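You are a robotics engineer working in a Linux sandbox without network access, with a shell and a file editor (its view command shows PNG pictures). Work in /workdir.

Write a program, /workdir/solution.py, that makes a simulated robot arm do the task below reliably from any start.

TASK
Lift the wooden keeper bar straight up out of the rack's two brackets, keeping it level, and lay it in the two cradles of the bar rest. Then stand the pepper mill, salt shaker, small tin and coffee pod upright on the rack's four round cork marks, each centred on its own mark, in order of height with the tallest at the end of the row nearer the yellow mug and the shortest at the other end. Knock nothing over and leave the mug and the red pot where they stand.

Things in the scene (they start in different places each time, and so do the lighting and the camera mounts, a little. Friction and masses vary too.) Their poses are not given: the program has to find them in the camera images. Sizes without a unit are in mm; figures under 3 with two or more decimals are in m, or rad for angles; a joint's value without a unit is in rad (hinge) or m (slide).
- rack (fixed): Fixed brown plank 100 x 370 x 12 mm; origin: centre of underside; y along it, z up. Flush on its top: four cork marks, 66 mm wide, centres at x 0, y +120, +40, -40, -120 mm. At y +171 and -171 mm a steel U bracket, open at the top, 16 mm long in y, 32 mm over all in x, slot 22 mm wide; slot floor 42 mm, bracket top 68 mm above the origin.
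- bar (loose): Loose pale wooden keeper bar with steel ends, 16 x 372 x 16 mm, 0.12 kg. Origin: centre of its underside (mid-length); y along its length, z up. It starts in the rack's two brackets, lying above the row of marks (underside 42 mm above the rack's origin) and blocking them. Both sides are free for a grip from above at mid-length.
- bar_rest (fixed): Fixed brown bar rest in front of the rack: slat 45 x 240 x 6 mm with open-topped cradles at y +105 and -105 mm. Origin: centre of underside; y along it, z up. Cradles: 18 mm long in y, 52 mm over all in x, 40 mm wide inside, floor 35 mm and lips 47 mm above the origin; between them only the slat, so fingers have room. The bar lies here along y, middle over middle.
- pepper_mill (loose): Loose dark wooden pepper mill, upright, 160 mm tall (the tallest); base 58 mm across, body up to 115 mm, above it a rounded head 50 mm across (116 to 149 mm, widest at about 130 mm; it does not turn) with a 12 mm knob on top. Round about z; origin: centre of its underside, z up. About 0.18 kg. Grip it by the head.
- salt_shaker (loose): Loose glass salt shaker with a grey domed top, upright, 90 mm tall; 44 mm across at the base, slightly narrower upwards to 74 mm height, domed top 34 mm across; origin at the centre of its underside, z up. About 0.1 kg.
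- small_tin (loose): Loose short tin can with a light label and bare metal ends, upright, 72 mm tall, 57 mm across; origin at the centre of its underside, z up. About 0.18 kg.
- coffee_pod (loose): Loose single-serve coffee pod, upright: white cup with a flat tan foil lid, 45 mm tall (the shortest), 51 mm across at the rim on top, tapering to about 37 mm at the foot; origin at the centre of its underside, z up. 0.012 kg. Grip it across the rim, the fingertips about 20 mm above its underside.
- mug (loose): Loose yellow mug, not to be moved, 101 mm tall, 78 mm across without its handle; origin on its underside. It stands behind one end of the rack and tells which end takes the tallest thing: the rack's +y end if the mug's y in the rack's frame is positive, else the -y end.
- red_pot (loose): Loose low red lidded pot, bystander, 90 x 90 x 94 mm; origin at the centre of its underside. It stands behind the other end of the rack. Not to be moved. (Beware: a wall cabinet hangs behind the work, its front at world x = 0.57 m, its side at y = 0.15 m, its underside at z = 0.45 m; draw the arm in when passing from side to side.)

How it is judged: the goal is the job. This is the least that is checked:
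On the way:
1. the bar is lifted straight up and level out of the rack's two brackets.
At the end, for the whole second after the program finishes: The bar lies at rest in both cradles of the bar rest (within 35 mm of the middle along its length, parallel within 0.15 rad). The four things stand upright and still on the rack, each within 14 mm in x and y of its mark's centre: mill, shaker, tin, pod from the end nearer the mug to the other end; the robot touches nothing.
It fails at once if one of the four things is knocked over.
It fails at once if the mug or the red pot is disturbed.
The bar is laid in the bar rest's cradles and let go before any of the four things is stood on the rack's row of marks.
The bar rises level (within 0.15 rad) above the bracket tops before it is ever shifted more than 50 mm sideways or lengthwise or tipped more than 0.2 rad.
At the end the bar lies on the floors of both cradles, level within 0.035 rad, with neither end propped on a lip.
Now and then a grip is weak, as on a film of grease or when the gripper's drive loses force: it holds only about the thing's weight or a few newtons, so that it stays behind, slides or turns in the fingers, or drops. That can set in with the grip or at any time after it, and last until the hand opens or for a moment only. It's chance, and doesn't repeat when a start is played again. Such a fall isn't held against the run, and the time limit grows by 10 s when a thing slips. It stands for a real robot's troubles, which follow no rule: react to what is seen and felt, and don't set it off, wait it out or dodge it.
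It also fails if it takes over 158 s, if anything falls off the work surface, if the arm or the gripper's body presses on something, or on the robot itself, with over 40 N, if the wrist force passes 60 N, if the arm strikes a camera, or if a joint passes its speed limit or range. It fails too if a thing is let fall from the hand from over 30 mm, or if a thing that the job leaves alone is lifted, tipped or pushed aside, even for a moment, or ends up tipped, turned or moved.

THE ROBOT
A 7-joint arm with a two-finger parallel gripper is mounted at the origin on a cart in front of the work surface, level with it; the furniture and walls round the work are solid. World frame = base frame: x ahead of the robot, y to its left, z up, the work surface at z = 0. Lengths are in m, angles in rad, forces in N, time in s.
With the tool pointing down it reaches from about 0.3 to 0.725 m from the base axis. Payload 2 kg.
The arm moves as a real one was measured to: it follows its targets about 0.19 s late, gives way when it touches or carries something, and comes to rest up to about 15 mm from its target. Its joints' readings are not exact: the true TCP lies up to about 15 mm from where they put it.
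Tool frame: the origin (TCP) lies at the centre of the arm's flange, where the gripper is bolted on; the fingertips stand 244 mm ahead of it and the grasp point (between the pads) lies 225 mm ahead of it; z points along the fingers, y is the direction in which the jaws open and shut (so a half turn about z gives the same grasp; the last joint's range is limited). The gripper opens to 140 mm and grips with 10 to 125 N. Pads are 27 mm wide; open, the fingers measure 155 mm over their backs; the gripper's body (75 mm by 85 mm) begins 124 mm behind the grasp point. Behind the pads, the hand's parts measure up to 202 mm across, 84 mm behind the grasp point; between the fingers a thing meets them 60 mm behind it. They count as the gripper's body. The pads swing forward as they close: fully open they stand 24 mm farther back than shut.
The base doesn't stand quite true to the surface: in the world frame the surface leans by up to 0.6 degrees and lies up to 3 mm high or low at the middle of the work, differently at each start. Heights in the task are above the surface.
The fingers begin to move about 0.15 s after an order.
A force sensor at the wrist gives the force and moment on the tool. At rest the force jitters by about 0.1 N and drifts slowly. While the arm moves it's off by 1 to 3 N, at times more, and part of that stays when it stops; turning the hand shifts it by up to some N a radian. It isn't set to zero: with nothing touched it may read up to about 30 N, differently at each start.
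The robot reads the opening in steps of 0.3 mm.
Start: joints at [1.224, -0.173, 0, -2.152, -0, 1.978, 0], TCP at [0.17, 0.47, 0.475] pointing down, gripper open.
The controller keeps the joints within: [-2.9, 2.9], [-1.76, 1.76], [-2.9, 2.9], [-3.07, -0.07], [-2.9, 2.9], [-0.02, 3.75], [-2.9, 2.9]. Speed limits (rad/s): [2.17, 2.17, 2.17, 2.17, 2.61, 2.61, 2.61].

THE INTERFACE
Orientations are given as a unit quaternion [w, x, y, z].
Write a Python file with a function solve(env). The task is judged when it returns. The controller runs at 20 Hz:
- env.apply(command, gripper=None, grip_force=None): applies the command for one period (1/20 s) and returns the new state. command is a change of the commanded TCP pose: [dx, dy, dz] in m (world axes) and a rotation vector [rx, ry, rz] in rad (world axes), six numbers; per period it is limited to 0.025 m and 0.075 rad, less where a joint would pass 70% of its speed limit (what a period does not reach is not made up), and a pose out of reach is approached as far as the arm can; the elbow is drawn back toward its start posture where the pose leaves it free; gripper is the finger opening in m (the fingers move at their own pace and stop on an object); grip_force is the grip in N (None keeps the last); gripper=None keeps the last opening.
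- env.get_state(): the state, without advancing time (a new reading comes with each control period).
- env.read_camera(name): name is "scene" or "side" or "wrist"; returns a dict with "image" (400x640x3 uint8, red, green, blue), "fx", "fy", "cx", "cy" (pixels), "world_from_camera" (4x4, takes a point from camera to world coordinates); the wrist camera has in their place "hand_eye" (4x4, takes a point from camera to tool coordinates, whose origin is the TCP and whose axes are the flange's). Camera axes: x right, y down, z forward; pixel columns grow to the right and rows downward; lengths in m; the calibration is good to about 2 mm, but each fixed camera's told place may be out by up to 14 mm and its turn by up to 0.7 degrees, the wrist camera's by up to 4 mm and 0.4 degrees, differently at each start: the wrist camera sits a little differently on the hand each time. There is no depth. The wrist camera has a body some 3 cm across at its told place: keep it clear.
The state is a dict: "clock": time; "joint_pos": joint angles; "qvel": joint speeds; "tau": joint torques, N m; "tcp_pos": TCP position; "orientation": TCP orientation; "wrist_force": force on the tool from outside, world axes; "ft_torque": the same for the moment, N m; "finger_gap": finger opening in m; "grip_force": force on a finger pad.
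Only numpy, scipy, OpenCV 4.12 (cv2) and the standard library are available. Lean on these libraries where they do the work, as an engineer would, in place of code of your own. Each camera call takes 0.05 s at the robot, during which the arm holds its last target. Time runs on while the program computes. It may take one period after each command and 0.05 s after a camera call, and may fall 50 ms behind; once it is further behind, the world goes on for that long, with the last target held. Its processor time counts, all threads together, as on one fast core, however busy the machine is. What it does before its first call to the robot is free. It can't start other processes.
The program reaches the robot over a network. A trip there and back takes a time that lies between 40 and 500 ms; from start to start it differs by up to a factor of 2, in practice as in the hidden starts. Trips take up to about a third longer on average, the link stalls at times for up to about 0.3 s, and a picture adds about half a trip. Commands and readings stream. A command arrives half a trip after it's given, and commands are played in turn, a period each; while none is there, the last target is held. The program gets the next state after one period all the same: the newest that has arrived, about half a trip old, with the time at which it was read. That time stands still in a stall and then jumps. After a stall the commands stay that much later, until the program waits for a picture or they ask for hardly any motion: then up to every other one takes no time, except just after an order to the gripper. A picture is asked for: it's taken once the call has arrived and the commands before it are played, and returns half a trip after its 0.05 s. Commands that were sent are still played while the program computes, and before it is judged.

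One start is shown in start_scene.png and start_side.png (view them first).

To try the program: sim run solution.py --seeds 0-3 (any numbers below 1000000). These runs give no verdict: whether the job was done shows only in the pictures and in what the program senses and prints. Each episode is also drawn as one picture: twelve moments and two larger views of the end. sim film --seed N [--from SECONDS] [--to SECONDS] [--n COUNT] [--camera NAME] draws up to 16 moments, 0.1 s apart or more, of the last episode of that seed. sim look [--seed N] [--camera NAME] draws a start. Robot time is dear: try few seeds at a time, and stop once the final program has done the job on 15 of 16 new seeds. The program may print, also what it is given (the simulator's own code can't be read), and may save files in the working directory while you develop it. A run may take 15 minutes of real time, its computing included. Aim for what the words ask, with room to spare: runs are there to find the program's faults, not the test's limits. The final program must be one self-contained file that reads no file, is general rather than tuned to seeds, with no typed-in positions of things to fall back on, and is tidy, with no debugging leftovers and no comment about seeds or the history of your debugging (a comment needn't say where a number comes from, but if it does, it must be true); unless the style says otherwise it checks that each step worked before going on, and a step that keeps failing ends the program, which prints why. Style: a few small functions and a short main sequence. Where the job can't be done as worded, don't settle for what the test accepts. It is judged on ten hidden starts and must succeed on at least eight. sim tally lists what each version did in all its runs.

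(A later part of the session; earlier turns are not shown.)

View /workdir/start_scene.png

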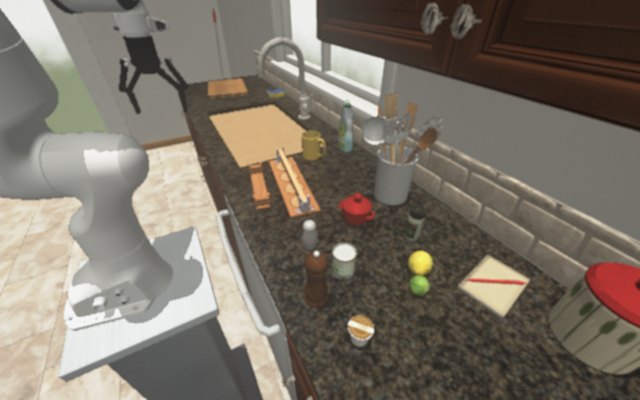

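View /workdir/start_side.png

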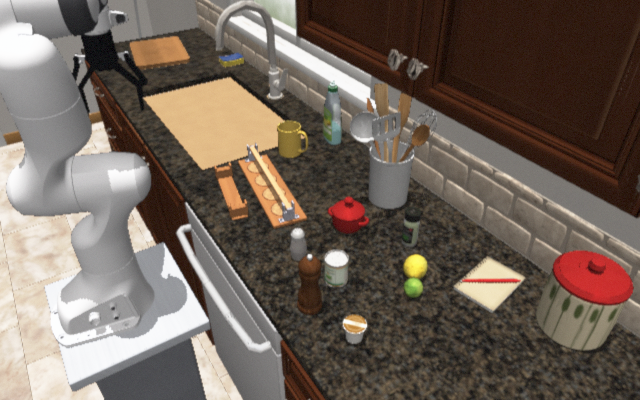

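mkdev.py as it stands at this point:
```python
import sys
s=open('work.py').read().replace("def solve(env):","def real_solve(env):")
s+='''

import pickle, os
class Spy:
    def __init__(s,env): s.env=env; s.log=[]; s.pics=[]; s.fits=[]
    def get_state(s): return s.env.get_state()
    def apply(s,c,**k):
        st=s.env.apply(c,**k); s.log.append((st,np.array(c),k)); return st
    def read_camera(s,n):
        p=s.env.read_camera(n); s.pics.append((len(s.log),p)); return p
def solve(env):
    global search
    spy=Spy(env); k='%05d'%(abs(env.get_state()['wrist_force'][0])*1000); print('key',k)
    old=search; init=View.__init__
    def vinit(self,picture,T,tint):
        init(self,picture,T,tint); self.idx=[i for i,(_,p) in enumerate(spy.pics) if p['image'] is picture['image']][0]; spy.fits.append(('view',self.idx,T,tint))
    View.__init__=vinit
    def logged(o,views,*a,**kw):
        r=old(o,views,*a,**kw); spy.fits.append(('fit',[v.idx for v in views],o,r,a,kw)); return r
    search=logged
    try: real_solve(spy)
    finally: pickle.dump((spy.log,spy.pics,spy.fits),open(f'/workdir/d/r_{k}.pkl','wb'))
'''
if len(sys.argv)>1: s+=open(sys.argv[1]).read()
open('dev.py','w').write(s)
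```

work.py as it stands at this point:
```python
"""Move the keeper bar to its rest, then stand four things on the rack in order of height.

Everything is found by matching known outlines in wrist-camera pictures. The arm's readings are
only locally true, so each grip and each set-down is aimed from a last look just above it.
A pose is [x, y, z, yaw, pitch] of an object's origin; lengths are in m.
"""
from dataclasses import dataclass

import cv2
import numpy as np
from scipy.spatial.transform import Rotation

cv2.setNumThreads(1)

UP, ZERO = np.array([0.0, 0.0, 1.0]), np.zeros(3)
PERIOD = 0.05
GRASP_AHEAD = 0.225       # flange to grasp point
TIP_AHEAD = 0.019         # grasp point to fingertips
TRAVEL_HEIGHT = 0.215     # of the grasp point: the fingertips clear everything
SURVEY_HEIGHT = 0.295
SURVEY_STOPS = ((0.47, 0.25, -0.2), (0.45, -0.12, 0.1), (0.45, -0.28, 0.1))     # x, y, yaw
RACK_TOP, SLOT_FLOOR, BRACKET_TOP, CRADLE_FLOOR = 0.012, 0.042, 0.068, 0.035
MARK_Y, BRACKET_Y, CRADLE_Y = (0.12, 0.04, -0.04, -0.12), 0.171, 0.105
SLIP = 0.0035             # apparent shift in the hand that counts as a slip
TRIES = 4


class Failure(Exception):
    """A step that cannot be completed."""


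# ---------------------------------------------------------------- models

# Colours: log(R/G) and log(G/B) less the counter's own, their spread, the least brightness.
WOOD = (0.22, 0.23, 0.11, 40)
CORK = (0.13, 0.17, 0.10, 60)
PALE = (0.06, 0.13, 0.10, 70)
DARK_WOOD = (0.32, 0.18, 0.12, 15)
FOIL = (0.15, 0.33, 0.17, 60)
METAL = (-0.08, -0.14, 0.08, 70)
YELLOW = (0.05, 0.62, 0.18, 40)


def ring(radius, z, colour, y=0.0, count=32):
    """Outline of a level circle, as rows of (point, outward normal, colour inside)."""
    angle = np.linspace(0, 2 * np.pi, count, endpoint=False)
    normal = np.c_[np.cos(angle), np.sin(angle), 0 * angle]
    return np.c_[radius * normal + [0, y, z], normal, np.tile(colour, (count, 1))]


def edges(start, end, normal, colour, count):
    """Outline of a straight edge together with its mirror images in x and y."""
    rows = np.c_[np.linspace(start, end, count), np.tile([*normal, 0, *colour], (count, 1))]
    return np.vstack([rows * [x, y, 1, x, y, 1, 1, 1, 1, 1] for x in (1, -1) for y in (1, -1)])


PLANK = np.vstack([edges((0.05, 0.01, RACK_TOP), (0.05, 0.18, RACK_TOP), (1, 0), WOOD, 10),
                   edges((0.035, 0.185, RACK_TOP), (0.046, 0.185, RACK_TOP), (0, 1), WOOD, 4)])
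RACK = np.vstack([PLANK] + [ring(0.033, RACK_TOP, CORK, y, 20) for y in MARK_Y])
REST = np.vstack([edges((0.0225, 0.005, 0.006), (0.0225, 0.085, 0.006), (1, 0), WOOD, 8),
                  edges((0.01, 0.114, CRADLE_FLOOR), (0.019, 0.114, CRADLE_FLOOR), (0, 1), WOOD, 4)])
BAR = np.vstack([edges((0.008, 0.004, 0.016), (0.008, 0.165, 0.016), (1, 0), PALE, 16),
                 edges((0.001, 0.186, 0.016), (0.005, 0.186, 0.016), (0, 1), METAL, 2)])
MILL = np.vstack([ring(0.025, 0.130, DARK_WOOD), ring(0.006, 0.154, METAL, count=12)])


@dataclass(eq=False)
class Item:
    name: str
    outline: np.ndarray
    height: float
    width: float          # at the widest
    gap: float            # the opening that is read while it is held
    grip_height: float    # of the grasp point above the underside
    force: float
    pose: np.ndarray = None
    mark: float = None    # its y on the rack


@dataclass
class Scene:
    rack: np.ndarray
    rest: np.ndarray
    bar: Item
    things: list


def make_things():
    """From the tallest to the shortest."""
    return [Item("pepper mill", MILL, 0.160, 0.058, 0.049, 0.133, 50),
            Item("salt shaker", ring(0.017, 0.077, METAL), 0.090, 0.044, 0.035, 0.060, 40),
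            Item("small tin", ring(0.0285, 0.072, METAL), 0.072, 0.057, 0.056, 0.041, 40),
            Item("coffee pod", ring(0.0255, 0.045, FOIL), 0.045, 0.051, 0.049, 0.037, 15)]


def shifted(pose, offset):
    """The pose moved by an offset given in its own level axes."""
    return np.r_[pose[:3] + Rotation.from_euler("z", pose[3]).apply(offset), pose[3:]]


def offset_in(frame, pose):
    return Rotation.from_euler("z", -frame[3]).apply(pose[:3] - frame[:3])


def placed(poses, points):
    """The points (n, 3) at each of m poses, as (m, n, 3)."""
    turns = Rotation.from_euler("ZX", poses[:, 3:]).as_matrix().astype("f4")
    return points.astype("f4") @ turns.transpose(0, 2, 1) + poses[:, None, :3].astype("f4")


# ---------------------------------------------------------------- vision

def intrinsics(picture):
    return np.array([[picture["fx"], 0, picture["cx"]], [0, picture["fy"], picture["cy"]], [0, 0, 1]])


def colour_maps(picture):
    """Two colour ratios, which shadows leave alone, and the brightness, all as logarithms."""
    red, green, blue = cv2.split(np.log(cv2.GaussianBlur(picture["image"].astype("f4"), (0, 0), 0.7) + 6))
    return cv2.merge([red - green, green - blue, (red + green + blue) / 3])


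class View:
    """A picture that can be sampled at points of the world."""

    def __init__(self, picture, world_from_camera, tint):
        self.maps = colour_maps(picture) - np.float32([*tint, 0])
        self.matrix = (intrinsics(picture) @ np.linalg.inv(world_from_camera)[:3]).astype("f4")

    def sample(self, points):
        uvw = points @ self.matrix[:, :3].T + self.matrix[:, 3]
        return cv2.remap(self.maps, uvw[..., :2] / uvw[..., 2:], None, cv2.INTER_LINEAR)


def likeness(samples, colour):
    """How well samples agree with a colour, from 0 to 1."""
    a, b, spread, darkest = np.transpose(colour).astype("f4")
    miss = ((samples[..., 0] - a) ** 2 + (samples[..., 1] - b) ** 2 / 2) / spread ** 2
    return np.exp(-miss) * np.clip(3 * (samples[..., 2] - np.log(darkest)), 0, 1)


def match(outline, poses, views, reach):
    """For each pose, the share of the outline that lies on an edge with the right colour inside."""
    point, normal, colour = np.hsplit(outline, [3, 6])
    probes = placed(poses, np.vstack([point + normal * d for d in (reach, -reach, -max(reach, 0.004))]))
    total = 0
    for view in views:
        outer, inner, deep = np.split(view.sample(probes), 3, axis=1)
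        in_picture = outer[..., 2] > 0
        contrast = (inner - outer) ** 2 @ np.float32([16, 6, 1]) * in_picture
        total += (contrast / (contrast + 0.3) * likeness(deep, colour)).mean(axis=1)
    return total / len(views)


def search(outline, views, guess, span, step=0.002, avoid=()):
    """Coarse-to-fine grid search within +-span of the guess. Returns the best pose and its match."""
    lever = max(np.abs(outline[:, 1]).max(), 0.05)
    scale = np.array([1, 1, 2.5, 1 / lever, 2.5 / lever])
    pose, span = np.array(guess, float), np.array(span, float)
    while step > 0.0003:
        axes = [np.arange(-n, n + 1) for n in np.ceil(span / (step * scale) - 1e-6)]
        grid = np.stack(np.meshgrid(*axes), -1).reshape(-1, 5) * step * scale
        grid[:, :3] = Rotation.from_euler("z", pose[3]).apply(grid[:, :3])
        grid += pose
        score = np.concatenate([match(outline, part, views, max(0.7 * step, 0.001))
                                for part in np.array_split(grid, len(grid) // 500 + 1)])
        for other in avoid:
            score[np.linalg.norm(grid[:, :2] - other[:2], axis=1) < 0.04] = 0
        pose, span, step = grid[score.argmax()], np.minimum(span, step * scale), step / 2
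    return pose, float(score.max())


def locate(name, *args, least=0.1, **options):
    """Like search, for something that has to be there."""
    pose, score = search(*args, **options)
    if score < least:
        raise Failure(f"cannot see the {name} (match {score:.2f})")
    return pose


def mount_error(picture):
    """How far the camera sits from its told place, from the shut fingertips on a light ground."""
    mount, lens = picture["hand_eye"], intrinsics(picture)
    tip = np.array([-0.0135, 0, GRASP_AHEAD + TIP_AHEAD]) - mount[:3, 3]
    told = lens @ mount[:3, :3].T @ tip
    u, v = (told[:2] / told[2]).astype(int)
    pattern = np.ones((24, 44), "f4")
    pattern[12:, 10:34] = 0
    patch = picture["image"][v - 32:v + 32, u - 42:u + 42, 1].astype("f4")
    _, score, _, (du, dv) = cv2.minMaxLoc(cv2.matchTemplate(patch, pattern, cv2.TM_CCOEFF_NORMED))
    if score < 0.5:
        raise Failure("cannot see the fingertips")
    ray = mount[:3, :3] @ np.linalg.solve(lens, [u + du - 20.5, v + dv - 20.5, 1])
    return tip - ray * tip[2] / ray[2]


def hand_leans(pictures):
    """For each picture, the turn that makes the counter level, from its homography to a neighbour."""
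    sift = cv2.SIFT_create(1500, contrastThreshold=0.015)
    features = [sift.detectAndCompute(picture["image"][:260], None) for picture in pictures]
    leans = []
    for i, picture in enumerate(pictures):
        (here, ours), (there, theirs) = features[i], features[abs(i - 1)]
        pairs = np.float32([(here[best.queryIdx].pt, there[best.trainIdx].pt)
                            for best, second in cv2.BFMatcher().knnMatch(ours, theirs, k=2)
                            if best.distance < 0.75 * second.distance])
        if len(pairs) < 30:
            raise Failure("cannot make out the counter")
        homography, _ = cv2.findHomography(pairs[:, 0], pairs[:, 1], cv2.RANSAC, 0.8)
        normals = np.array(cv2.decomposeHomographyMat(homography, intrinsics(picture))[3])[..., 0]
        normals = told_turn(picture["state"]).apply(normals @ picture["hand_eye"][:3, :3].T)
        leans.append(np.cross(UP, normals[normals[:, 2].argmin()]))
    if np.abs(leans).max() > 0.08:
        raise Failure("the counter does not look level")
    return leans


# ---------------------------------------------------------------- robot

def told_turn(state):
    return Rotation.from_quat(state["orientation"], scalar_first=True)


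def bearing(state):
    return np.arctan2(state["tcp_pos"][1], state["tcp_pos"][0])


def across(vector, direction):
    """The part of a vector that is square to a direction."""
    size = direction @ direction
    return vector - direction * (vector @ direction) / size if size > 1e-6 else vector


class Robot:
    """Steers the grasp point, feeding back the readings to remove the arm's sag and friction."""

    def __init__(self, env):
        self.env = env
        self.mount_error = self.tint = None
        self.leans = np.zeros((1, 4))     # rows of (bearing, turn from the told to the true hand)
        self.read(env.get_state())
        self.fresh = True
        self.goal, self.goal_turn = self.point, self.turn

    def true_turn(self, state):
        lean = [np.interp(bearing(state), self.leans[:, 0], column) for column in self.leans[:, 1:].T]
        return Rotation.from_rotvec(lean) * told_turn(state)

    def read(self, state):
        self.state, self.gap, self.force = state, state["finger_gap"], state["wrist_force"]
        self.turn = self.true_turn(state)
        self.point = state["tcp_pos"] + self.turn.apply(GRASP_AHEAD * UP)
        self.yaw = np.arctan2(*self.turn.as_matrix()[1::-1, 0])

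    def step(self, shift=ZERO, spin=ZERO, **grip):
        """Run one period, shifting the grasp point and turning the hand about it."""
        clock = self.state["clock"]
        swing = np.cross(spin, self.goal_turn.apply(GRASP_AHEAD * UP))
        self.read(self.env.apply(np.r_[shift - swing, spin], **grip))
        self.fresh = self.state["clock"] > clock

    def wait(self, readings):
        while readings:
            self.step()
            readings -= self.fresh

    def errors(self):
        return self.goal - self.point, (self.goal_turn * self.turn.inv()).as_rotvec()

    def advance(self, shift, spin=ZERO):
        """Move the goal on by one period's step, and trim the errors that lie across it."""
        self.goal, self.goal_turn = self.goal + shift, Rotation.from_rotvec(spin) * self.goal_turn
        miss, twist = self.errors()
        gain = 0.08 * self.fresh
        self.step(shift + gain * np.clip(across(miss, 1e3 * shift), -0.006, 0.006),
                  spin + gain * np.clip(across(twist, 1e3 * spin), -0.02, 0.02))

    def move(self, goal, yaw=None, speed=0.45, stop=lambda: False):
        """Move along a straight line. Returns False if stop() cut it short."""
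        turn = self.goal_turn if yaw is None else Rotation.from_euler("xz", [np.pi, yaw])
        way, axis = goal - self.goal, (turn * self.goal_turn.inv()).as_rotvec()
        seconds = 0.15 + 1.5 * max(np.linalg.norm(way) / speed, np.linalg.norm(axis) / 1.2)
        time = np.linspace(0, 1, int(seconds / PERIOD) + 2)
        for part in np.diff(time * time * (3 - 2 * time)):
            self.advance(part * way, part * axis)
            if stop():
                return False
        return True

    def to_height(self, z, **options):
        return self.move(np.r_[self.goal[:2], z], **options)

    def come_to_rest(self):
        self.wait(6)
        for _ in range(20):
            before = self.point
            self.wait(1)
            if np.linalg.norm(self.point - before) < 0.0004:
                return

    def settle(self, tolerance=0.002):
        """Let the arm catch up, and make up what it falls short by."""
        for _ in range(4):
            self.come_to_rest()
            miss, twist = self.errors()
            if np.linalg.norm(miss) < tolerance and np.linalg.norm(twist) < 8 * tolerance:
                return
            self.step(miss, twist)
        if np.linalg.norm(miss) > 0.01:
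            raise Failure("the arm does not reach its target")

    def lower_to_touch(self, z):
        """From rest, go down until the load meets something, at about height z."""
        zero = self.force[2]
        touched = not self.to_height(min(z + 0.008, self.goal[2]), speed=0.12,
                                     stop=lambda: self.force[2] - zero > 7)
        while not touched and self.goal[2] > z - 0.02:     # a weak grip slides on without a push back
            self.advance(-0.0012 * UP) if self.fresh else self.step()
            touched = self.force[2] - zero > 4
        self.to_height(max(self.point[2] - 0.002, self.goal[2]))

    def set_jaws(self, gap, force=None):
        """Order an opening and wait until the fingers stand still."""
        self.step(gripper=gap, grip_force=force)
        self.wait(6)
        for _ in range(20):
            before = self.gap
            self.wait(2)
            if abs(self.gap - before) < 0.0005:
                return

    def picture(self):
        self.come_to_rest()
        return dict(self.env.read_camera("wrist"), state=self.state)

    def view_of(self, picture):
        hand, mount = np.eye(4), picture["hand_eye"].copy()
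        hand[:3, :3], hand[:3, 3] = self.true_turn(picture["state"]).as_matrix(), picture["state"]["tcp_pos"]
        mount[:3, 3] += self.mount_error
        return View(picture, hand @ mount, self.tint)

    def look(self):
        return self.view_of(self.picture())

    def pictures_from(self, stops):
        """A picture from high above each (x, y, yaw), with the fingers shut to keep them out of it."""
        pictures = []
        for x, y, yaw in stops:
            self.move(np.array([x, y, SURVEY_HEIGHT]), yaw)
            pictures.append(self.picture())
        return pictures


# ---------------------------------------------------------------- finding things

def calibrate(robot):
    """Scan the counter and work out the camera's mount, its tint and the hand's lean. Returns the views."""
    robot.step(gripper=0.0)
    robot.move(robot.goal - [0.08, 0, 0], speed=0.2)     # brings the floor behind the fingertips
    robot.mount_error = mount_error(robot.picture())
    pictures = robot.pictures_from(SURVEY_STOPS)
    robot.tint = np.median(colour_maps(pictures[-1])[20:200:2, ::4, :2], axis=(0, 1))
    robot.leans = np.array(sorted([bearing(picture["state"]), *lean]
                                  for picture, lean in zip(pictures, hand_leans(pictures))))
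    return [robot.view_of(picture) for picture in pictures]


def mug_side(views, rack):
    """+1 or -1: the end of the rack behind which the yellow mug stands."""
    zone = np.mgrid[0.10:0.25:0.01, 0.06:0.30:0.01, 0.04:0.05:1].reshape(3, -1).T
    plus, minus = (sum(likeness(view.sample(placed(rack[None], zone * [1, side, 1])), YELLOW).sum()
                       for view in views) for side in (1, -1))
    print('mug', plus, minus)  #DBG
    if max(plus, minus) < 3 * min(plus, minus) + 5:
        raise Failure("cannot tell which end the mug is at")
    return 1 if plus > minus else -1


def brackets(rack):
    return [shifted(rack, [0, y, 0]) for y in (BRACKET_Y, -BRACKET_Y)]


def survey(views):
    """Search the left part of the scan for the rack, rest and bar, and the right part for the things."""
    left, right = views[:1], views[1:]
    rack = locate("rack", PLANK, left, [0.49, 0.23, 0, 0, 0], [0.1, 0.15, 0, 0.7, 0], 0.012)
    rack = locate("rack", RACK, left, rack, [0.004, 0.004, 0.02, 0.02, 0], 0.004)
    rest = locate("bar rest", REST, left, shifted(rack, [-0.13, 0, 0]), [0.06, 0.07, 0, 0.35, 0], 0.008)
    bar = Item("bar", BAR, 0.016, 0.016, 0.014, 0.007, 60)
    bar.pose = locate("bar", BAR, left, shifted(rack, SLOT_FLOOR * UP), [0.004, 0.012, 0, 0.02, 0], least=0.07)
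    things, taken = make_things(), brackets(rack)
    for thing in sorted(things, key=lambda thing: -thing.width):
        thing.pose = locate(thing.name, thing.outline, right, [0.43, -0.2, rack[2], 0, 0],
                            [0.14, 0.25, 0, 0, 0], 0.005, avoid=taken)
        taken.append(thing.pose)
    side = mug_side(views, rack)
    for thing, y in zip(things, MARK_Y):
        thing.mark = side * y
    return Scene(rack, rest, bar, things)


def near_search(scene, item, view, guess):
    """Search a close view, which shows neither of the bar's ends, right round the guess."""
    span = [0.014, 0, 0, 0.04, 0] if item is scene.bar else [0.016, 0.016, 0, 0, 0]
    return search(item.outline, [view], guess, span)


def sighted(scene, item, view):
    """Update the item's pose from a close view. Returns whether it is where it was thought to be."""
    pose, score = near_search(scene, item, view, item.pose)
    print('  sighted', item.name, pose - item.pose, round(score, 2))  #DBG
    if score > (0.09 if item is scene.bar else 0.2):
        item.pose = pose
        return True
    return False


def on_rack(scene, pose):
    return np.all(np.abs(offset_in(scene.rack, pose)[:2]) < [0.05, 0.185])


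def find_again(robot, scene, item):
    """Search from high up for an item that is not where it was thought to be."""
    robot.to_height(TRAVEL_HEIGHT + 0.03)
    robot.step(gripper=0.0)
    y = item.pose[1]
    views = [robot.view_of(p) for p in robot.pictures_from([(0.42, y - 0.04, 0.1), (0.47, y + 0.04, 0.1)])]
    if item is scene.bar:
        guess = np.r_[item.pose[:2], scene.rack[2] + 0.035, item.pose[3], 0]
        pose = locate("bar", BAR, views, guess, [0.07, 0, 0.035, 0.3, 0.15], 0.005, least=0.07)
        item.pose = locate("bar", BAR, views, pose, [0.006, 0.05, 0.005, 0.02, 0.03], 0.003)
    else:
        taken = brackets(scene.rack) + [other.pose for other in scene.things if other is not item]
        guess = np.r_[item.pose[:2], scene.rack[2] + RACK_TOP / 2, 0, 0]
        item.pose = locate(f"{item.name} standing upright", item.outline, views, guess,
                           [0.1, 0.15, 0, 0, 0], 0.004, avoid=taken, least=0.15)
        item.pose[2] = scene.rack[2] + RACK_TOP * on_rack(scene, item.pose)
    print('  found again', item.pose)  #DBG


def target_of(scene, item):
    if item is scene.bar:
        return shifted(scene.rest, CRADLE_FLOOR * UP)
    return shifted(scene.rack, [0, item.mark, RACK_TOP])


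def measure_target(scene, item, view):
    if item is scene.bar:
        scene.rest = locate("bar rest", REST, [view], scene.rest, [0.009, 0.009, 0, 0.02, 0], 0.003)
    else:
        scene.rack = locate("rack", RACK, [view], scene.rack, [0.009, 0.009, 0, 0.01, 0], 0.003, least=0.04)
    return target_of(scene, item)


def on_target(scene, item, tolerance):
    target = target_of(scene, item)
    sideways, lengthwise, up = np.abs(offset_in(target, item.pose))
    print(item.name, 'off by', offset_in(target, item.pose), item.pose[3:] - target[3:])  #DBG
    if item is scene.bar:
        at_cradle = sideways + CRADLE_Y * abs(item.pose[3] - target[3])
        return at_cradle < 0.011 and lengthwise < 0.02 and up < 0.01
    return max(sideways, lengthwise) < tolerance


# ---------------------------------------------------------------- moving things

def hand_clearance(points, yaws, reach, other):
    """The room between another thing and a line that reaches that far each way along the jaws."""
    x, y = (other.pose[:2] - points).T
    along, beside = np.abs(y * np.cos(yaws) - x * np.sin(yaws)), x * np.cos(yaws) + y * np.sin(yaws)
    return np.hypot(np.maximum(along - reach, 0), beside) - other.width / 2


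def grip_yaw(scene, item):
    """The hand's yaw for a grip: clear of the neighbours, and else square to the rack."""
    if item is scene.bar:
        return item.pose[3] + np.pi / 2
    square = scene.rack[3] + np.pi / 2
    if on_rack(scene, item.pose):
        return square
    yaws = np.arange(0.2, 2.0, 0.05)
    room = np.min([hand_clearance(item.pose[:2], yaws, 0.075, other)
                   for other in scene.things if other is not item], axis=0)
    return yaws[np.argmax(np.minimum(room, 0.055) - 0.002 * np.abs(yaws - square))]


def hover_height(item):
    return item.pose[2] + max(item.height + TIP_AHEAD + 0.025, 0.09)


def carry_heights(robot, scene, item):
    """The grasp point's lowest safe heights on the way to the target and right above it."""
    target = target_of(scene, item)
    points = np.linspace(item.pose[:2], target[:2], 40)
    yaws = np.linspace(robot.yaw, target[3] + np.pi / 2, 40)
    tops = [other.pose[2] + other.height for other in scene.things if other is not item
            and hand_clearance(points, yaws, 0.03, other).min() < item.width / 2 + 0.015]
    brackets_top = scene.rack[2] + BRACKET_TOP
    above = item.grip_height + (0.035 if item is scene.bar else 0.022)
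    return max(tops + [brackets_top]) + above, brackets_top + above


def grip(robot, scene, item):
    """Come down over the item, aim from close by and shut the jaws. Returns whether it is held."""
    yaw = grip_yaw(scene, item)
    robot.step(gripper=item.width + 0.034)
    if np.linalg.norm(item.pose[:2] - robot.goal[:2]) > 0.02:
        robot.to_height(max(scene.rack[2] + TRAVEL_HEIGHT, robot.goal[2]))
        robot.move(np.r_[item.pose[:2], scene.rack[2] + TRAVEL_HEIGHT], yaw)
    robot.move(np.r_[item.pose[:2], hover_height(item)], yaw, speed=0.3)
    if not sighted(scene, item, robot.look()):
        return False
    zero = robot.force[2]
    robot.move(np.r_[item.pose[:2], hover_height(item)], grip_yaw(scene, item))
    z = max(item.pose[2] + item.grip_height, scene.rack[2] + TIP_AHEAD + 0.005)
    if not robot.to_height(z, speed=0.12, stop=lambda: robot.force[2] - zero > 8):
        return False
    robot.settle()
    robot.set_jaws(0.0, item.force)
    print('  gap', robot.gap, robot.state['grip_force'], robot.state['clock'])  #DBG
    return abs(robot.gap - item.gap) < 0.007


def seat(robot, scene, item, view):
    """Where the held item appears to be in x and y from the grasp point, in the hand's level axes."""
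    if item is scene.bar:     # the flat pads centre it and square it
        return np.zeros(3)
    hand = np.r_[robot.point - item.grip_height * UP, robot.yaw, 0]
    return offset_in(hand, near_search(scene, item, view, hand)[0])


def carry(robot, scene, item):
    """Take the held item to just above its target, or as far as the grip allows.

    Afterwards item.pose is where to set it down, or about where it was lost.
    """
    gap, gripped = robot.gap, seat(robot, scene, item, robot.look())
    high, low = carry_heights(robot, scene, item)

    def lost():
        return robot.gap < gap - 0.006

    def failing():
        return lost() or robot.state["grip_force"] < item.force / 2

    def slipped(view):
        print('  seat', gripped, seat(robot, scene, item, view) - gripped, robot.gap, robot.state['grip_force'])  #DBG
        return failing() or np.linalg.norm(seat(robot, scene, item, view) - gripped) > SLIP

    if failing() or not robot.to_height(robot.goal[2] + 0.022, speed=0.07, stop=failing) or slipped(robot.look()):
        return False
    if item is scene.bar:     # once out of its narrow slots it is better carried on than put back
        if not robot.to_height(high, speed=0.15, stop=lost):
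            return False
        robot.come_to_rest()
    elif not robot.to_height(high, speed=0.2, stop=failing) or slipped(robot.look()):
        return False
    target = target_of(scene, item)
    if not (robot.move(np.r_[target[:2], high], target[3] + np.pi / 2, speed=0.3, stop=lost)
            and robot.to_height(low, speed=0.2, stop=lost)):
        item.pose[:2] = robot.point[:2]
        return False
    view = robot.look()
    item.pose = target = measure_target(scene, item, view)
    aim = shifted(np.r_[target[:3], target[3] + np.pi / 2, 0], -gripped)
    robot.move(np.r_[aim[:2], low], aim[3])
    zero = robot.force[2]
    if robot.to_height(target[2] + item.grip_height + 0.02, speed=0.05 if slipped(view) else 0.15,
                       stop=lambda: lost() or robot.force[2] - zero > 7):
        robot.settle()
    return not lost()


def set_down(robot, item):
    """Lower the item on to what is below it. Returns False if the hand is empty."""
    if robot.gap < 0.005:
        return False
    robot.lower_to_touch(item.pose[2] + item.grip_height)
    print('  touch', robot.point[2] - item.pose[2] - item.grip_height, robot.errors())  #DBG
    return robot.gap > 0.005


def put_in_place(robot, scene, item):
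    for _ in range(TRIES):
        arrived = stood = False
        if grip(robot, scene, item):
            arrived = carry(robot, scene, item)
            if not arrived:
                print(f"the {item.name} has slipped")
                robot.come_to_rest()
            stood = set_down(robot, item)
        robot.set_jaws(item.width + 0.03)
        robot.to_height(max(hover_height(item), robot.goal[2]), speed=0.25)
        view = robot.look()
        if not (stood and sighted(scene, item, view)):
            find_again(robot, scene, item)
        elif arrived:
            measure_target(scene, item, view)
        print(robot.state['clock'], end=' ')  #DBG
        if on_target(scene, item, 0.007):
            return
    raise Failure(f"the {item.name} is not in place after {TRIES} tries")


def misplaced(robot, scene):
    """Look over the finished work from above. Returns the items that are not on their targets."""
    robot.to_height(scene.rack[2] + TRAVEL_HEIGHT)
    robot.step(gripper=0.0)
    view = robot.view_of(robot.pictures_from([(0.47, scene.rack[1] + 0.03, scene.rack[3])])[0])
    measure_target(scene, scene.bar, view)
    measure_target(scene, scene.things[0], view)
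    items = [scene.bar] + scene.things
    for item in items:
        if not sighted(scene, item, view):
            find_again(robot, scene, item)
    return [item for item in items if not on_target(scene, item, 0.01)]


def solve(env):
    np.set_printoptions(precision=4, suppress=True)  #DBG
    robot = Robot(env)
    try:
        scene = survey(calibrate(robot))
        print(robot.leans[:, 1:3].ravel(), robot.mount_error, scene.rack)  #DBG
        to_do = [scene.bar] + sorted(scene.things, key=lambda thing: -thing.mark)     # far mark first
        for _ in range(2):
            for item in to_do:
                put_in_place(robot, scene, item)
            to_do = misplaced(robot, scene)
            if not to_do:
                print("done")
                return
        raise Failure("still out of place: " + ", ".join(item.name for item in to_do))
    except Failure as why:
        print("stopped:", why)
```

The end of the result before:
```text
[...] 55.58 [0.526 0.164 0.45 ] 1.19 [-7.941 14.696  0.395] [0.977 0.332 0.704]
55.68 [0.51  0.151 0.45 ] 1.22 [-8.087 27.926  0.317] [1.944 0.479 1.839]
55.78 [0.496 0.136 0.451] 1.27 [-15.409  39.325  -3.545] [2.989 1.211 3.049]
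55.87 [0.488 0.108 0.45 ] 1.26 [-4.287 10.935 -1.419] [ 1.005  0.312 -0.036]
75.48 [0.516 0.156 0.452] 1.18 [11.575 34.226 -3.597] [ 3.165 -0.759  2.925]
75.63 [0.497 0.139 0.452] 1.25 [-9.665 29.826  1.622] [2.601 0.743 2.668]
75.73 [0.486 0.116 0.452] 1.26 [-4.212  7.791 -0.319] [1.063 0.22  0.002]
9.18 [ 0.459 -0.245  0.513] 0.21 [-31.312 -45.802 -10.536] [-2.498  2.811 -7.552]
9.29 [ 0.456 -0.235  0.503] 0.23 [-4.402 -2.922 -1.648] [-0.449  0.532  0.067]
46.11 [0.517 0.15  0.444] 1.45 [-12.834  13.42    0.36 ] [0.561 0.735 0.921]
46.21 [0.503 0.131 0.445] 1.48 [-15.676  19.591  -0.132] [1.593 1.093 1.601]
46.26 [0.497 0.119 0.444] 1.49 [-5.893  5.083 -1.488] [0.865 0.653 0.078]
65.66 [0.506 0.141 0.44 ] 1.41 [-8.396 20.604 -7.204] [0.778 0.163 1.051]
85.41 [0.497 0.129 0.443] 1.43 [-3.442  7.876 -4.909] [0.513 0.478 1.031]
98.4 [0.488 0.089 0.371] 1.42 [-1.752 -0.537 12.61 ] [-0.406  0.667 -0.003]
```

```bash
cd /workdir; python3 - <<'E'
import pickle,numpy as np
c=pickle.load(open('d/probe.pkl','rb'))
def ray(c,u,v):
    T=c['world_from_camera'];return T[:3,3],T[:3,:3]@[(u-c['cx'])/c['fx'],(v-c['cy'])/c['fy'],1]
for u,v in ((403,48),(424,58)):
    o,d=ray(c['side'],u,v);print('knob',o+d*(.54-o[0])/d[0])
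s=open('work.py').read()
def rep(a,b,n=1):
    global s
    assert s.count(a)>=1,a
    s=s.replace(a,b)
rep("SURVEY_STOPS = ((0.47, 0.25, -0.2), (0.45, -0.12, 0.1), (0.45, -0.28, 0.1))     # x, y, yaw\n",
"""SURVEY_STOPS = ((0.47, 0.25, -0.3), (0.44, -0.15, -0.4), (0.43, -0.31, -0.4))     # x, y, yaw
GATE = (0.475, 0.13)      # where the hand passes the wall cabinet's corner
SQUARE = -np.pi / 2       # hand yaw for jaws across a bar; this way round the wrist's bulge faces away from the cabinet
""")
rep("class Robot:",'''def route(start, goal, progress):
    """Points along the way from start to goal, drawn in where it passes the cabinet's corner."""
    knots, points = [0, 1], [start, goal]
    if (start[1] - GATE[1]) * (goal[1] - GATE[1]) < 0 and abs(goal[1] - start[1]) > 0.1:
        share = (GATE[1] - start[1]) / (goal[1] - start[1])
        gate = start + share * (goal - start)
        gate[0] = min(gate[0], GATE[0])
        before, after = np.linalg.norm(gate - start), np.linalg.norm(goal - gate)
        knots, points = [0, before / (before + after), 1], [start, gate, goal]
    return np.transpose([np.interp(progress, knots, axis) for axis in np.transpose(points)])


class Robot:''')
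rep('''"""Move along a straight line. Returns''','''"""Move the grasp point to the goal. Returns''')
rep('''        for part in np.diff(time * time * (3 - 2 * time)):
            self.advance(part * way, part * axis)
''','''        progress = time * time * (3 - 2 * time)
        for shift, part in zip(np.diff(route(self.goal, goal, progress), axis=0), np.diff(progress)):
            self.advance(shift, part * axis)
''')
rep('''    def come_to_rest(self):
        self.wait(6)
''','''    def catch_up(self):
        """Wait until every command is played, which is when a picture is taken, and has taken effect."""
        self.env.read_camera("wrist")
        self.wait(3)

    def come_to_rest(self):
        self.catch_up()
''')
rep('''        self.step(gripper=gap, grip_force=force)
        self.wait(6)
        for _ in range(20):
            before = self.gap
            self.wait(2)
            if abs(self.gap - before) < 0.0005:
                return
''','''        start = self.gap
        self.step(gripper=gap, grip_force=force)
        for _ in range(20):
            before = self.gap
            self.wait(2)
            if abs(self.gap - gap) < 0.002 or abs(self.gap - before) < 0.0005 < abs(self.gap - start) - 0.003:
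                return
''')
rep("            self.step(miss, twist)\n","            self.step(np.clip(miss, -0.006, 0.006), np.clip(twist, -0.02, 0.02))\n")
rep('''each (x, y, yaw), with the fingers shut to keep them out of it."""''','''each (x, y, yaw)."""''')
rep('''    robot.to_height(TRAVEL_HEIGHT + 0.03)
    robot.step(gripper=0.0)
    y = item.pose[1]
    views = [robot.view_of(p) for p in robot.pictures_from([(0.42, y - 0.04, 0.1), (0.47, y + 0.04, 0.1)])]
''','''    views = overview(robot, scene, item.pose, (0, -0.03), (-0.08, 0))
''')
rep('''def find_again(''','''def overview(robot, scene, pose, *offsets):
    """Views of a place from high up, between the wide-open fingers."""
    robot.to_height(max(scene.rack[2] + TRAVEL_HEIGHT, robot.goal[2]))
    robot.step(gripper=0.14)
    x = min(pose[0], GATE[0] - 0.015)
    stops = [(x + dx, pose[1] + dy, scene.rack[3] + SQUARE) for dx, dy in offsets]
    return [robot.view_of(picture) for picture in robot.pictures_from(stops)]


def find_again(''')
rep('''    robot.to_height(scene.rack[2] + TRAVEL_HEIGHT)
    robot.step(gripper=0.0)
    view = robot.view_of(robot.pictures_from([(0.47, scene.rack[1] + 0.03, scene.rack[3])])[0])
''','''    view, = overview(robot, scene, scene.rack, (0, 0.03))
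''')
rep("+ np.pi / 2","+ SQUARE")
rep("np.arange(0.2, 2.0, 0.05)","np.arange(-2.3, -0.6, 0.05)")
rep("points = np.linspace(item.pose[:2], target[:2], 40)","points = route(item.pose[:2], target[:2], np.linspace(0, 1, 40))")
rep("0.058, 0.049, 0.133","0.058, 0.047, 0.133");rep("0.044, 0.035,","0.044, 0.034,")
open('work.py','w').write(s)
E
python3 mkdev.py; sim run dev.py --seeds 0,36
```

```text
knob [ 0.54       -0.26130521  0.53929125]
knob [ 0.54       -0.31508204  0.53763136]
seed 0: stopped at 107.87 s: the program stopped with an error, or used up its computing time (107.87 s, 0.53 s of it while the program computed)
  peaks (forces smoothed over 0.04 s; joint_speed as a share of its limit): {'wrist_N': 7.53, 'joint_speed': 0.68}
  printed:
    Traceback (most recent call last):
      File "/workdir/dev.py", line 681, in solve
        finally: pickle.dump((spy.log,spy.pics,spy.fits),open(f'/workdir/d/r_{k}.pkl','wb'))
                 ~~~~~~~~~~~^^^^^^^^^^^^^^^^^^^^^^^^^^^^^^^^^^^^^^^^^^^^^^^^^^^^^^^^^^^^^^^^
    OSError: [Errno 27] File too large
    key 07281
    mug 0.25783467 158.32462
    [0.0227 0.0017 0.0181 0.0092 0.0088 0.0228] [-0.002   0.0022  0.    ] [ 0.5028  0.2029  0.0075 -0.4041  0.    ]
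      sighted bar [0.     0.     0.     0.0108 0.    ] 0.16
      gap 0.013271999999999999 61.89581751823425 13.9
      seat [0. 0. 0.] [0. 0. 0.] 0.013271999999999999 61.58975601196289
      seat [0. 0. 0.] [0. 0. 0.] 0.013271999999999999 61.61124587059021
      touch 0.0020788286837192934 (array([-0.0015, -0.0008, -0.0019]), array([0.0011, 0.0012, 0.0002]))
      sighted bar [ 0.0009 -0.0005  0.      0.      0.    ] 0.35
    23.1583 bar off by [ 0.001  -0.0011  0.    ] [0. 0.]
      sighted coffee pod [0.     0.0045 0.     0.     0.    ] 0.35
      gap 0.048664 14.846775530604646 32.775
    the coffee pod has slipped
      touch -0.015257539787046873 (array([-0.0008, -0.0016, -0.0002]), array([-0.0051,  0.0034,  0.0062]))
      sighted coffee pod [0.003 0.004 0.    0.    0.   ] 0.52
    36.625 coffee pod off by [ 0.1286 -0.5347 -0.012 ] [0.4041 0.    ]
      sighted coffee pod [0. 0. 0. 0. 0.] 0.52
      gap 0.048347999999999995 14.922448095567233 40.3917
      seat [-0.0015  0.0005  0.    ] [ 0.0005 -0.      0.    ] 0.048347999999999995 14.898345599904133
      seat [-0.0015  0.0005  0.    ] [-0.  0.  0.] 0.048347999999999995 14.90193026174893
      seat [-0.0015  0.0005  0.    ] [ 0.0005 -0.001   0.    ] 0.048347999999999995 14.904422237796098
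      touch 0.003447571924910048 (array([ 0.0034,  0.0022, -0.0021]), array([-0.0006,  0.002 , -0.0007]))
      sighted coffee pod [-0.0038 -0.0038  0.      0.      0.    ] 0.45
    53.1833 coffee pod off by [-0.0027 -0.005  -0.    ] [-0.0041  0.    ]
      sighted small tin [0.002  0.0025 0.     0.     0.    ] 0.47
      gap 0.055931999999999996 40.70777794128162 60.2333
      seat [0.0005 0.0005 0.    ] [ 0.     -0.0005  0.    ] 0.055931999999999996 40.25696567046907
      seat [0.0005 0.0005 0.    ] [-0.  0.  0.] 0.055931999999999996 40.29572966135731
      seat [0.0005 0.0005 0.    ] [-0.     -0.0005  0.    ] 0.055931999999999996 40.26949008977937
      touch 0.00451410023551687 (array([-0.002 ,  0.0006, -0.002 ]), array([0.0061, 0.0051, 0.0012]))
      sighted small tin [ 0.0007 -0.0035  0.      0.      0.    ] 0.53
    72.825 small tin off by [ 0.002 -0.003  0.   ] [0. 0.]
      sighted salt shaker [0.0015 0.0045 0.     0.     0.    ] 0.42
      gap 0.033496 39.200322038864215 78.6667
      seat [-0.0015  0.0005  0.    ] [ 0. -0.  0.] 0.033496 38.77431013977912
      seat [-0.0015  0.0005  0.    ] [ 0. -0.  0.] 0.033496 38.77811201586155
      seat [-0.0015  0.0005  0.    ] [ 0. -0.  0.] 0.033496 38.77722990982875
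      touch 0.0030251867843095887 (array([ 0.0025,  0.0011, -0.0021]), array([-0.0009,  0.0057,  0.0003]))
      sighted salt shaker [-0.0029 -0.0031  0.      0.      0.    ] 0.44
    89.8667 salt shaker off by [-0.0019 -0.0048  0.    ] [0. 0.]
      sighted pepper mill [0.0025 0.019  0.     0.     0.    ] 0.54
      gap 0.044871999999999995 49.94695006524125 96.0333
      seat [-0.0015  0.001   0.    ] [ 0.    -0.001  0.   ] 0.044871999999999995 49.52467857267038
      seat [-0.0015  0.001   0.    ] [ 0.0005 -0.001   0.    ] 0.044871999999999995 49.53655917564902
      seat [-0.0015  0.001   0.    ] [ 0.001 -0.     0.   ] 0.044871999999999995 49.53283936009029
      touch 0.004063667547578614 (array([ 0.0003,  0.    , -0.002 ]), array([0.0003, 0.0029, 0.0004]))
      sighted pepper mill [-0.0014 -0.0021  0.      0.      0.    ] 0.44
    105.9833 pepper mill off by [-0.0009 -0.0036  0.    ] [0. 0.]
      sighted bar [ 0.0013 -0.0007  0.     -0.0054  0.    ] 0.29
      sighted pepper mill [-0.0018 -0.0003  0.      0.      0.    ] 0.36
      sighted salt shaker [-0.001  -0.0012  0.      0.      0.    ] 0.32
      sighted small tin [-0.0012 -0.0017  0.      0.      0.    ] 0.43
      sighted coffee pod [ 0.0009 -0.0031  0.      0.      0.    ] 0.35
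    bar off by [0.0013 0.0049 0.    ] [0.0012 0.    ]
    pepper mill off by [-0.0004 -0.0046 -0.    ] [0.0041 0.    ]
    salt shaker off by [-0.001  -0.0044  0.    ] [0.0061 0.    ]
    small tin off by [ 0.002  -0.0031  0.    ] [0.0061 0.    ]
    coffee pod off by [-0.0001 -0.0052 -0.    ] [0.0041 0.    ]
    done
seed 36: stopped at 98.20 s: the program stopped with an error, or used up its computing time (98.2 s, 0.72 s of it while the program computed)
  peaks (forces smoothed over 0.04 s; joint_speed as a share of its limit): {'wrist_N': 7.74, 'joint_speed': 0.66}
  printed:
    Traceback (most recent call last):
      File "/workdir/dev.py", line 681, in solve
        finally: pickle.dump((spy.log,spy.pics,spy.fits),open(f'/workdir/d/r_{k}.pkl','wb'))
                 ~~~~~~~~~~~^^^^^^^^^^^^^^^^^^^^^^^^^^^^^^^^^^^^^^^^^^^^^^^^^^^^^^^^^^^^^^^^
    OSError: [Errno 27] File too large
    key 11662
    mug 45.395866 2.1424851
    [ 0.0251 -0.0099  0.0186  0.0001  0.009   0.0102] [0.0024 0.0028 0.    ] [ 0.4975  0.2091  0.0025 -0.2858  0.    ]
      sighted bar [-0.001   0.0003  0.      0.      0.    ] 0.15
      gap 0.013588 61.50845289230347 14.475
      seat [0. 0. 0.] [0. 0. 0.] 0.013588 61.21388554573059
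      seat [0. 0. 0.] [0. 0. 0.] 0.013588 61.24222755432129
      touch 0.0017428396643853821 (array([-0.0022, -0.0013, -0.002 ]), array([0.0006, 0.0011, 0.0006]))
      sighted bar [ 0.0034 -0.001   0.     -0.0027  0.    ] 0.28
    23.9417 bar off by [ 0.0035 -0.0007  0.    ] [0.0006 0.    ]
      sighted pepper mill [-0.0025 -0.0005  0.      0.      0.    ] 0.57
      gap 0.044556 49.71299647819251 29.6
      seat [0. 0. 0.] [0. 0. 0.] 0.044556 49.49465753976256
      seat [0. 0. 0.] [0. 0. 0.] 0.044556 49.502025484107435
      seat [0. 0. 0.] [ 0.     -0.0005  0.    ] 0.044556 49.505909867584705
      touch 0.0012280972356917275 (array([-0.0002,  0.003 , -0.002 ]), array([0.0031, 0.012 , 0.0107]))
      sighted pepper mill [0.0026 0.0018 0.     0.     0.    ] 0.56
    42.625 pepper mill off by [0.001  0.0025 0.    ] [0.002 0.   ]
      sighted salt shaker [-0.001   0.0005  0.      0.      0.    ] 0.29
      gap 0.035392 36.94248997562681 49.425
      seat [0.0005 0.0015 0.    ] [-0.0005 -0.0005  0.    ] 0.03476 40.112561924761394
      seat [0.0005 0.0015 0.    ] [-0.0005  0.      0.    ] 0.03476 40.114947673282586
      seat [0.0005 0.0015 0.    ] [-0.0005 -0.001   0.    ] 0.03476 40.10584661285975
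      touch 0.001195605726684132 (array([ 0.0017,  0.001 , -0.0019]), array([-0.0013,  0.0064,  0.0056]))
      sighted salt shaker [-0.0018  0.001   0.      0.      0.    ] 0.43
    62.4833 salt shaker off by [-0.0028  0.0005  0.    ] [0. 0.]
      sighted small tin [0.     0.0015 0.     0.     0.    ] 0.56
      gap 0.056248 40.63792607921641 68.5833
      seat [-0.0005  0.0005  0.    ] [ 0.    -0.001  0.   ] 0.056248 40.4177425661328
      seat [-0.0005  0.0005  0.    ] [ 0.     -0.0005  0.    ] 0.056248 40.35849942403729
      seat [-0.0005  0.0005  0.    ] [-0. -0.  0.] 0.056248 40.34471815532015
      touch 0.0011617895443115853 (array([ 0.0022,  0.0018, -0.002 ]), array([ 0.0033,  0.0061, -0.0019]))
      sighted small tin [-0.0006 -0.0019  0.      0.      0.    ] 0.57
    80.25 small tin off by [-0.0007 -0.0028  0.    ] [0. 0.]
      sighted coffee pod [-0.001   0.0035  0.      0.      0.    ] 0.5
      gap 0.048347999999999995 14.90040907130151 86.0167
      seat [-0.001 -0.     0.   ] [0.0015 0.0005 0.    ] 0.048347999999999995 14.896327023434424
      seat [-0.001 -0.     0.   ] [0.0015 0.0005 0.    ] 0.048347999999999995 14.89979666844647
      seat [-0.001 -0.     0.   ] [-0.0005 -0.001   0.    ] 0.048347999999999995 14.900239144612897
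      touch 0.001047240724132835 (array([-0.0009, -0.    , -0.002 ]), array([-0.    ,  0.0039,  0.0004]))
      sighted coffee pod [ 0.0018 -0.001   0.      0.      0.    ] 0.39
    95.575 coffee pod off by [ 0.002  -0.0016  0.    ] [0. 0.]
      sighted bar [ 0.0034 -0.001   0.     -0.0108  0.    ] 0.23
      sighted pepper mill [-0.0001 -0.0021  0.      0.      0.    ] 0.46
      sighted salt shaker [ 0.0028 -0.0029  0.      0.      0.    ] 0.36
      sighted small tin [ 0.0003 -0.0006  0.      0.      0.    ] 0.49
      sighted coffee pod [ 0.0005 -0.0001  0.      0.      0.    ] 0.29
    bar off by [0.004  0.0027 0.    ] [-0.0069  0.    ]
    pepper mill off by [0.001  0.0024 0.    ] [0.0061 0.    ]
    salt shaker off by [-0.0002 -0.0008  0.    ] [0.0061 0.    ]
    small tin off by [-0.0007 -0.0021  0.    ] [0.0081 0.    ]
    coffee pod off by [ 0.0022 -0.0012  0.    ] [0.0101 0.    ]
    done
seed 0 drawn, picture: /workdir/pics/film_15_0.png
seed 36 drawn, picture: /workdir/pics/film_15_36.png
2 run
```

```bash
cd /workdir; sim film --seed 0 --from 26 --to 46 --n 16 --camera wrist
```

View /workdir/pics/film_15_0.png

```text
picture: /workdir/pics/part_4_0.png
```

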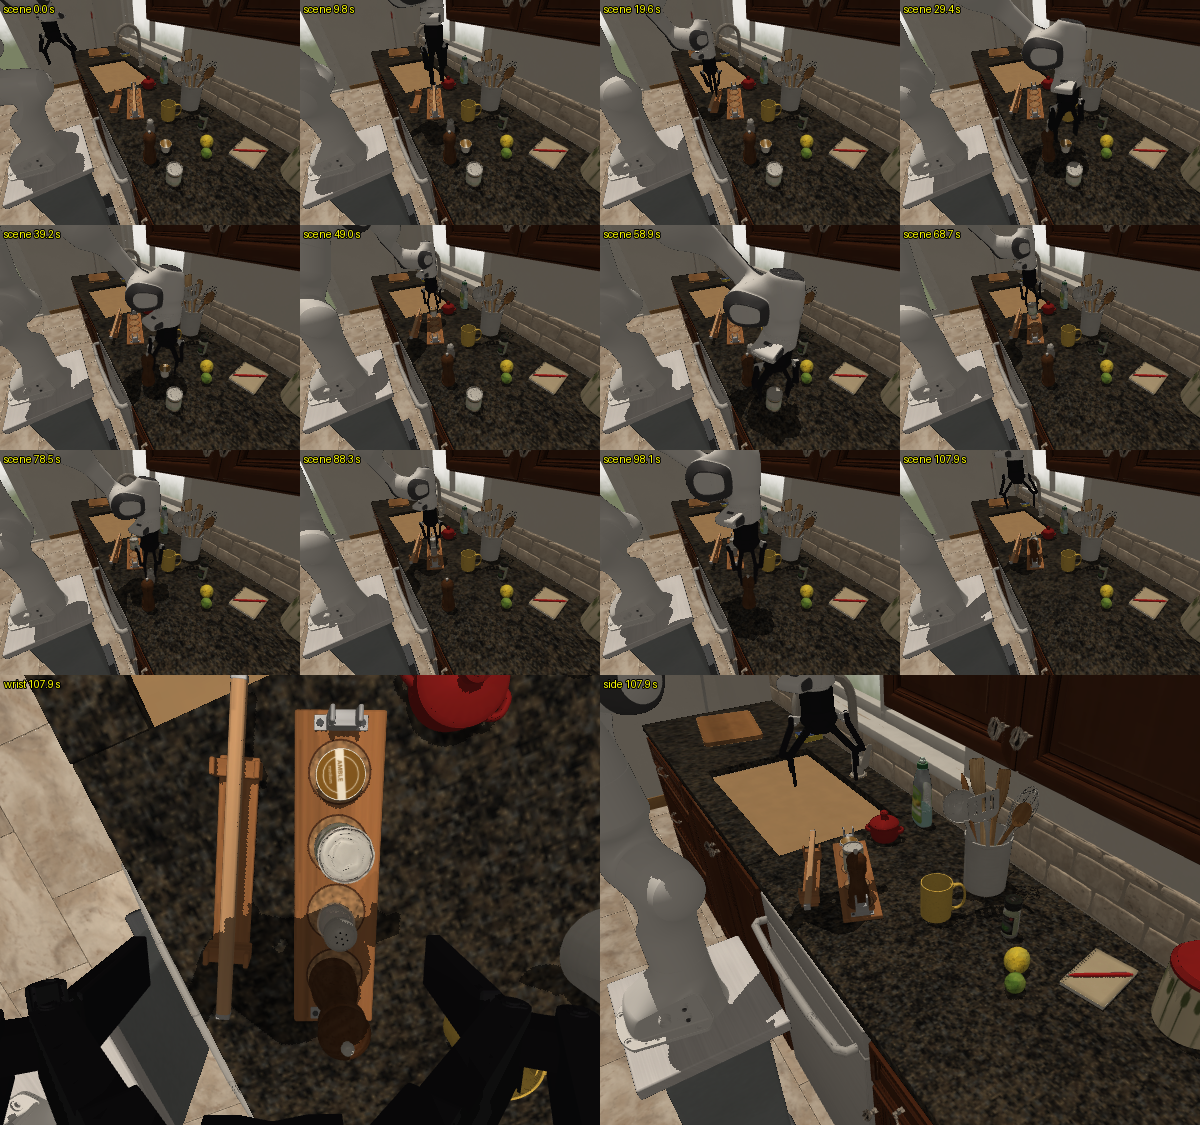

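View /workdir/pics/part_4_0.png

```bash
cd /workdir; for t in 20 95; do sim film --seed 0 --from $t --to $((t-(t>50)*5)).05 --n 1 --camera side; done;  sim film --seed 0 --from 5 --to 9 --n 4 --camera wrist; sim film --seed 0 --from 20 --to 90 --n 12 --camera side
```

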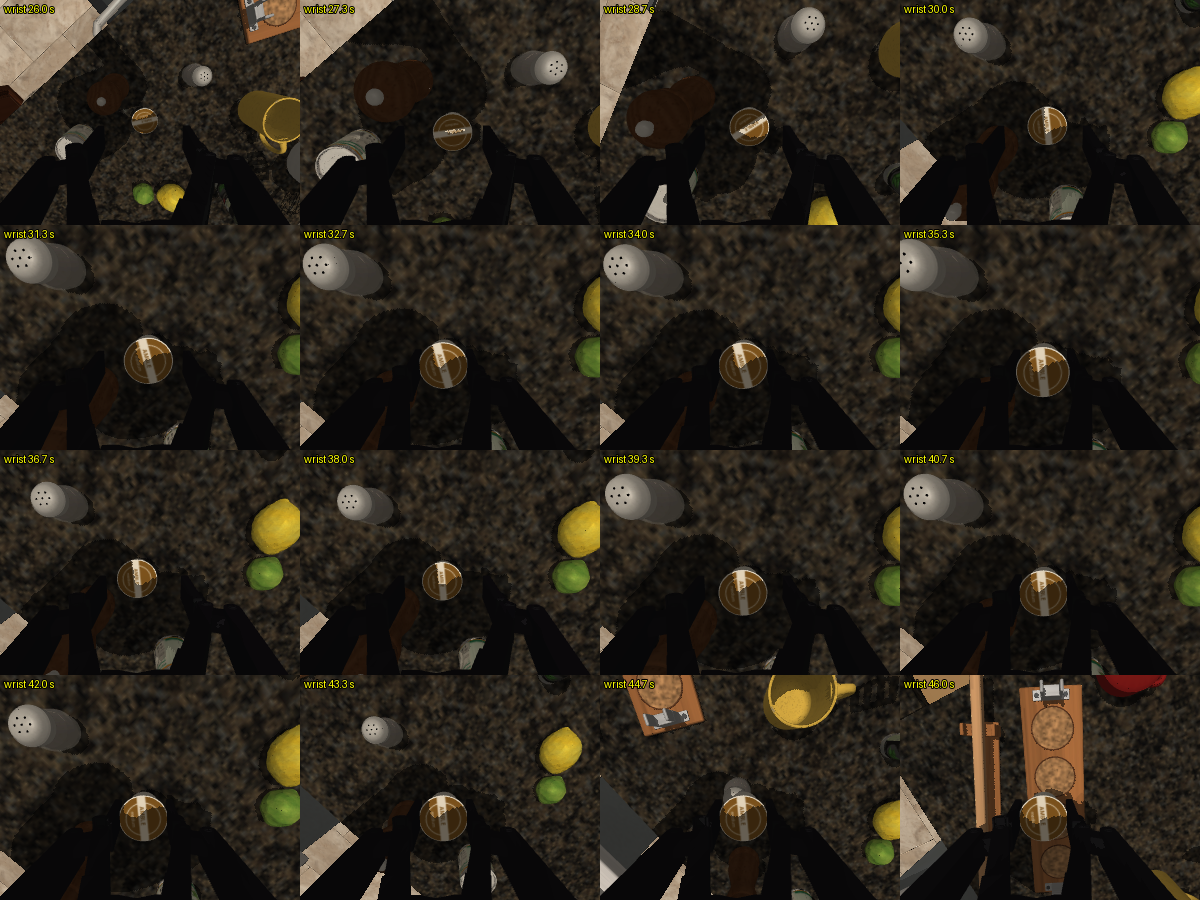

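```text
picture: /workdir/pics/part_5_0.png
picture: /workdir/pics/part_6_0.png
picture: /workdir/pics/part_7_0.png
picture: /workdir/pics/part_8_0.png
```

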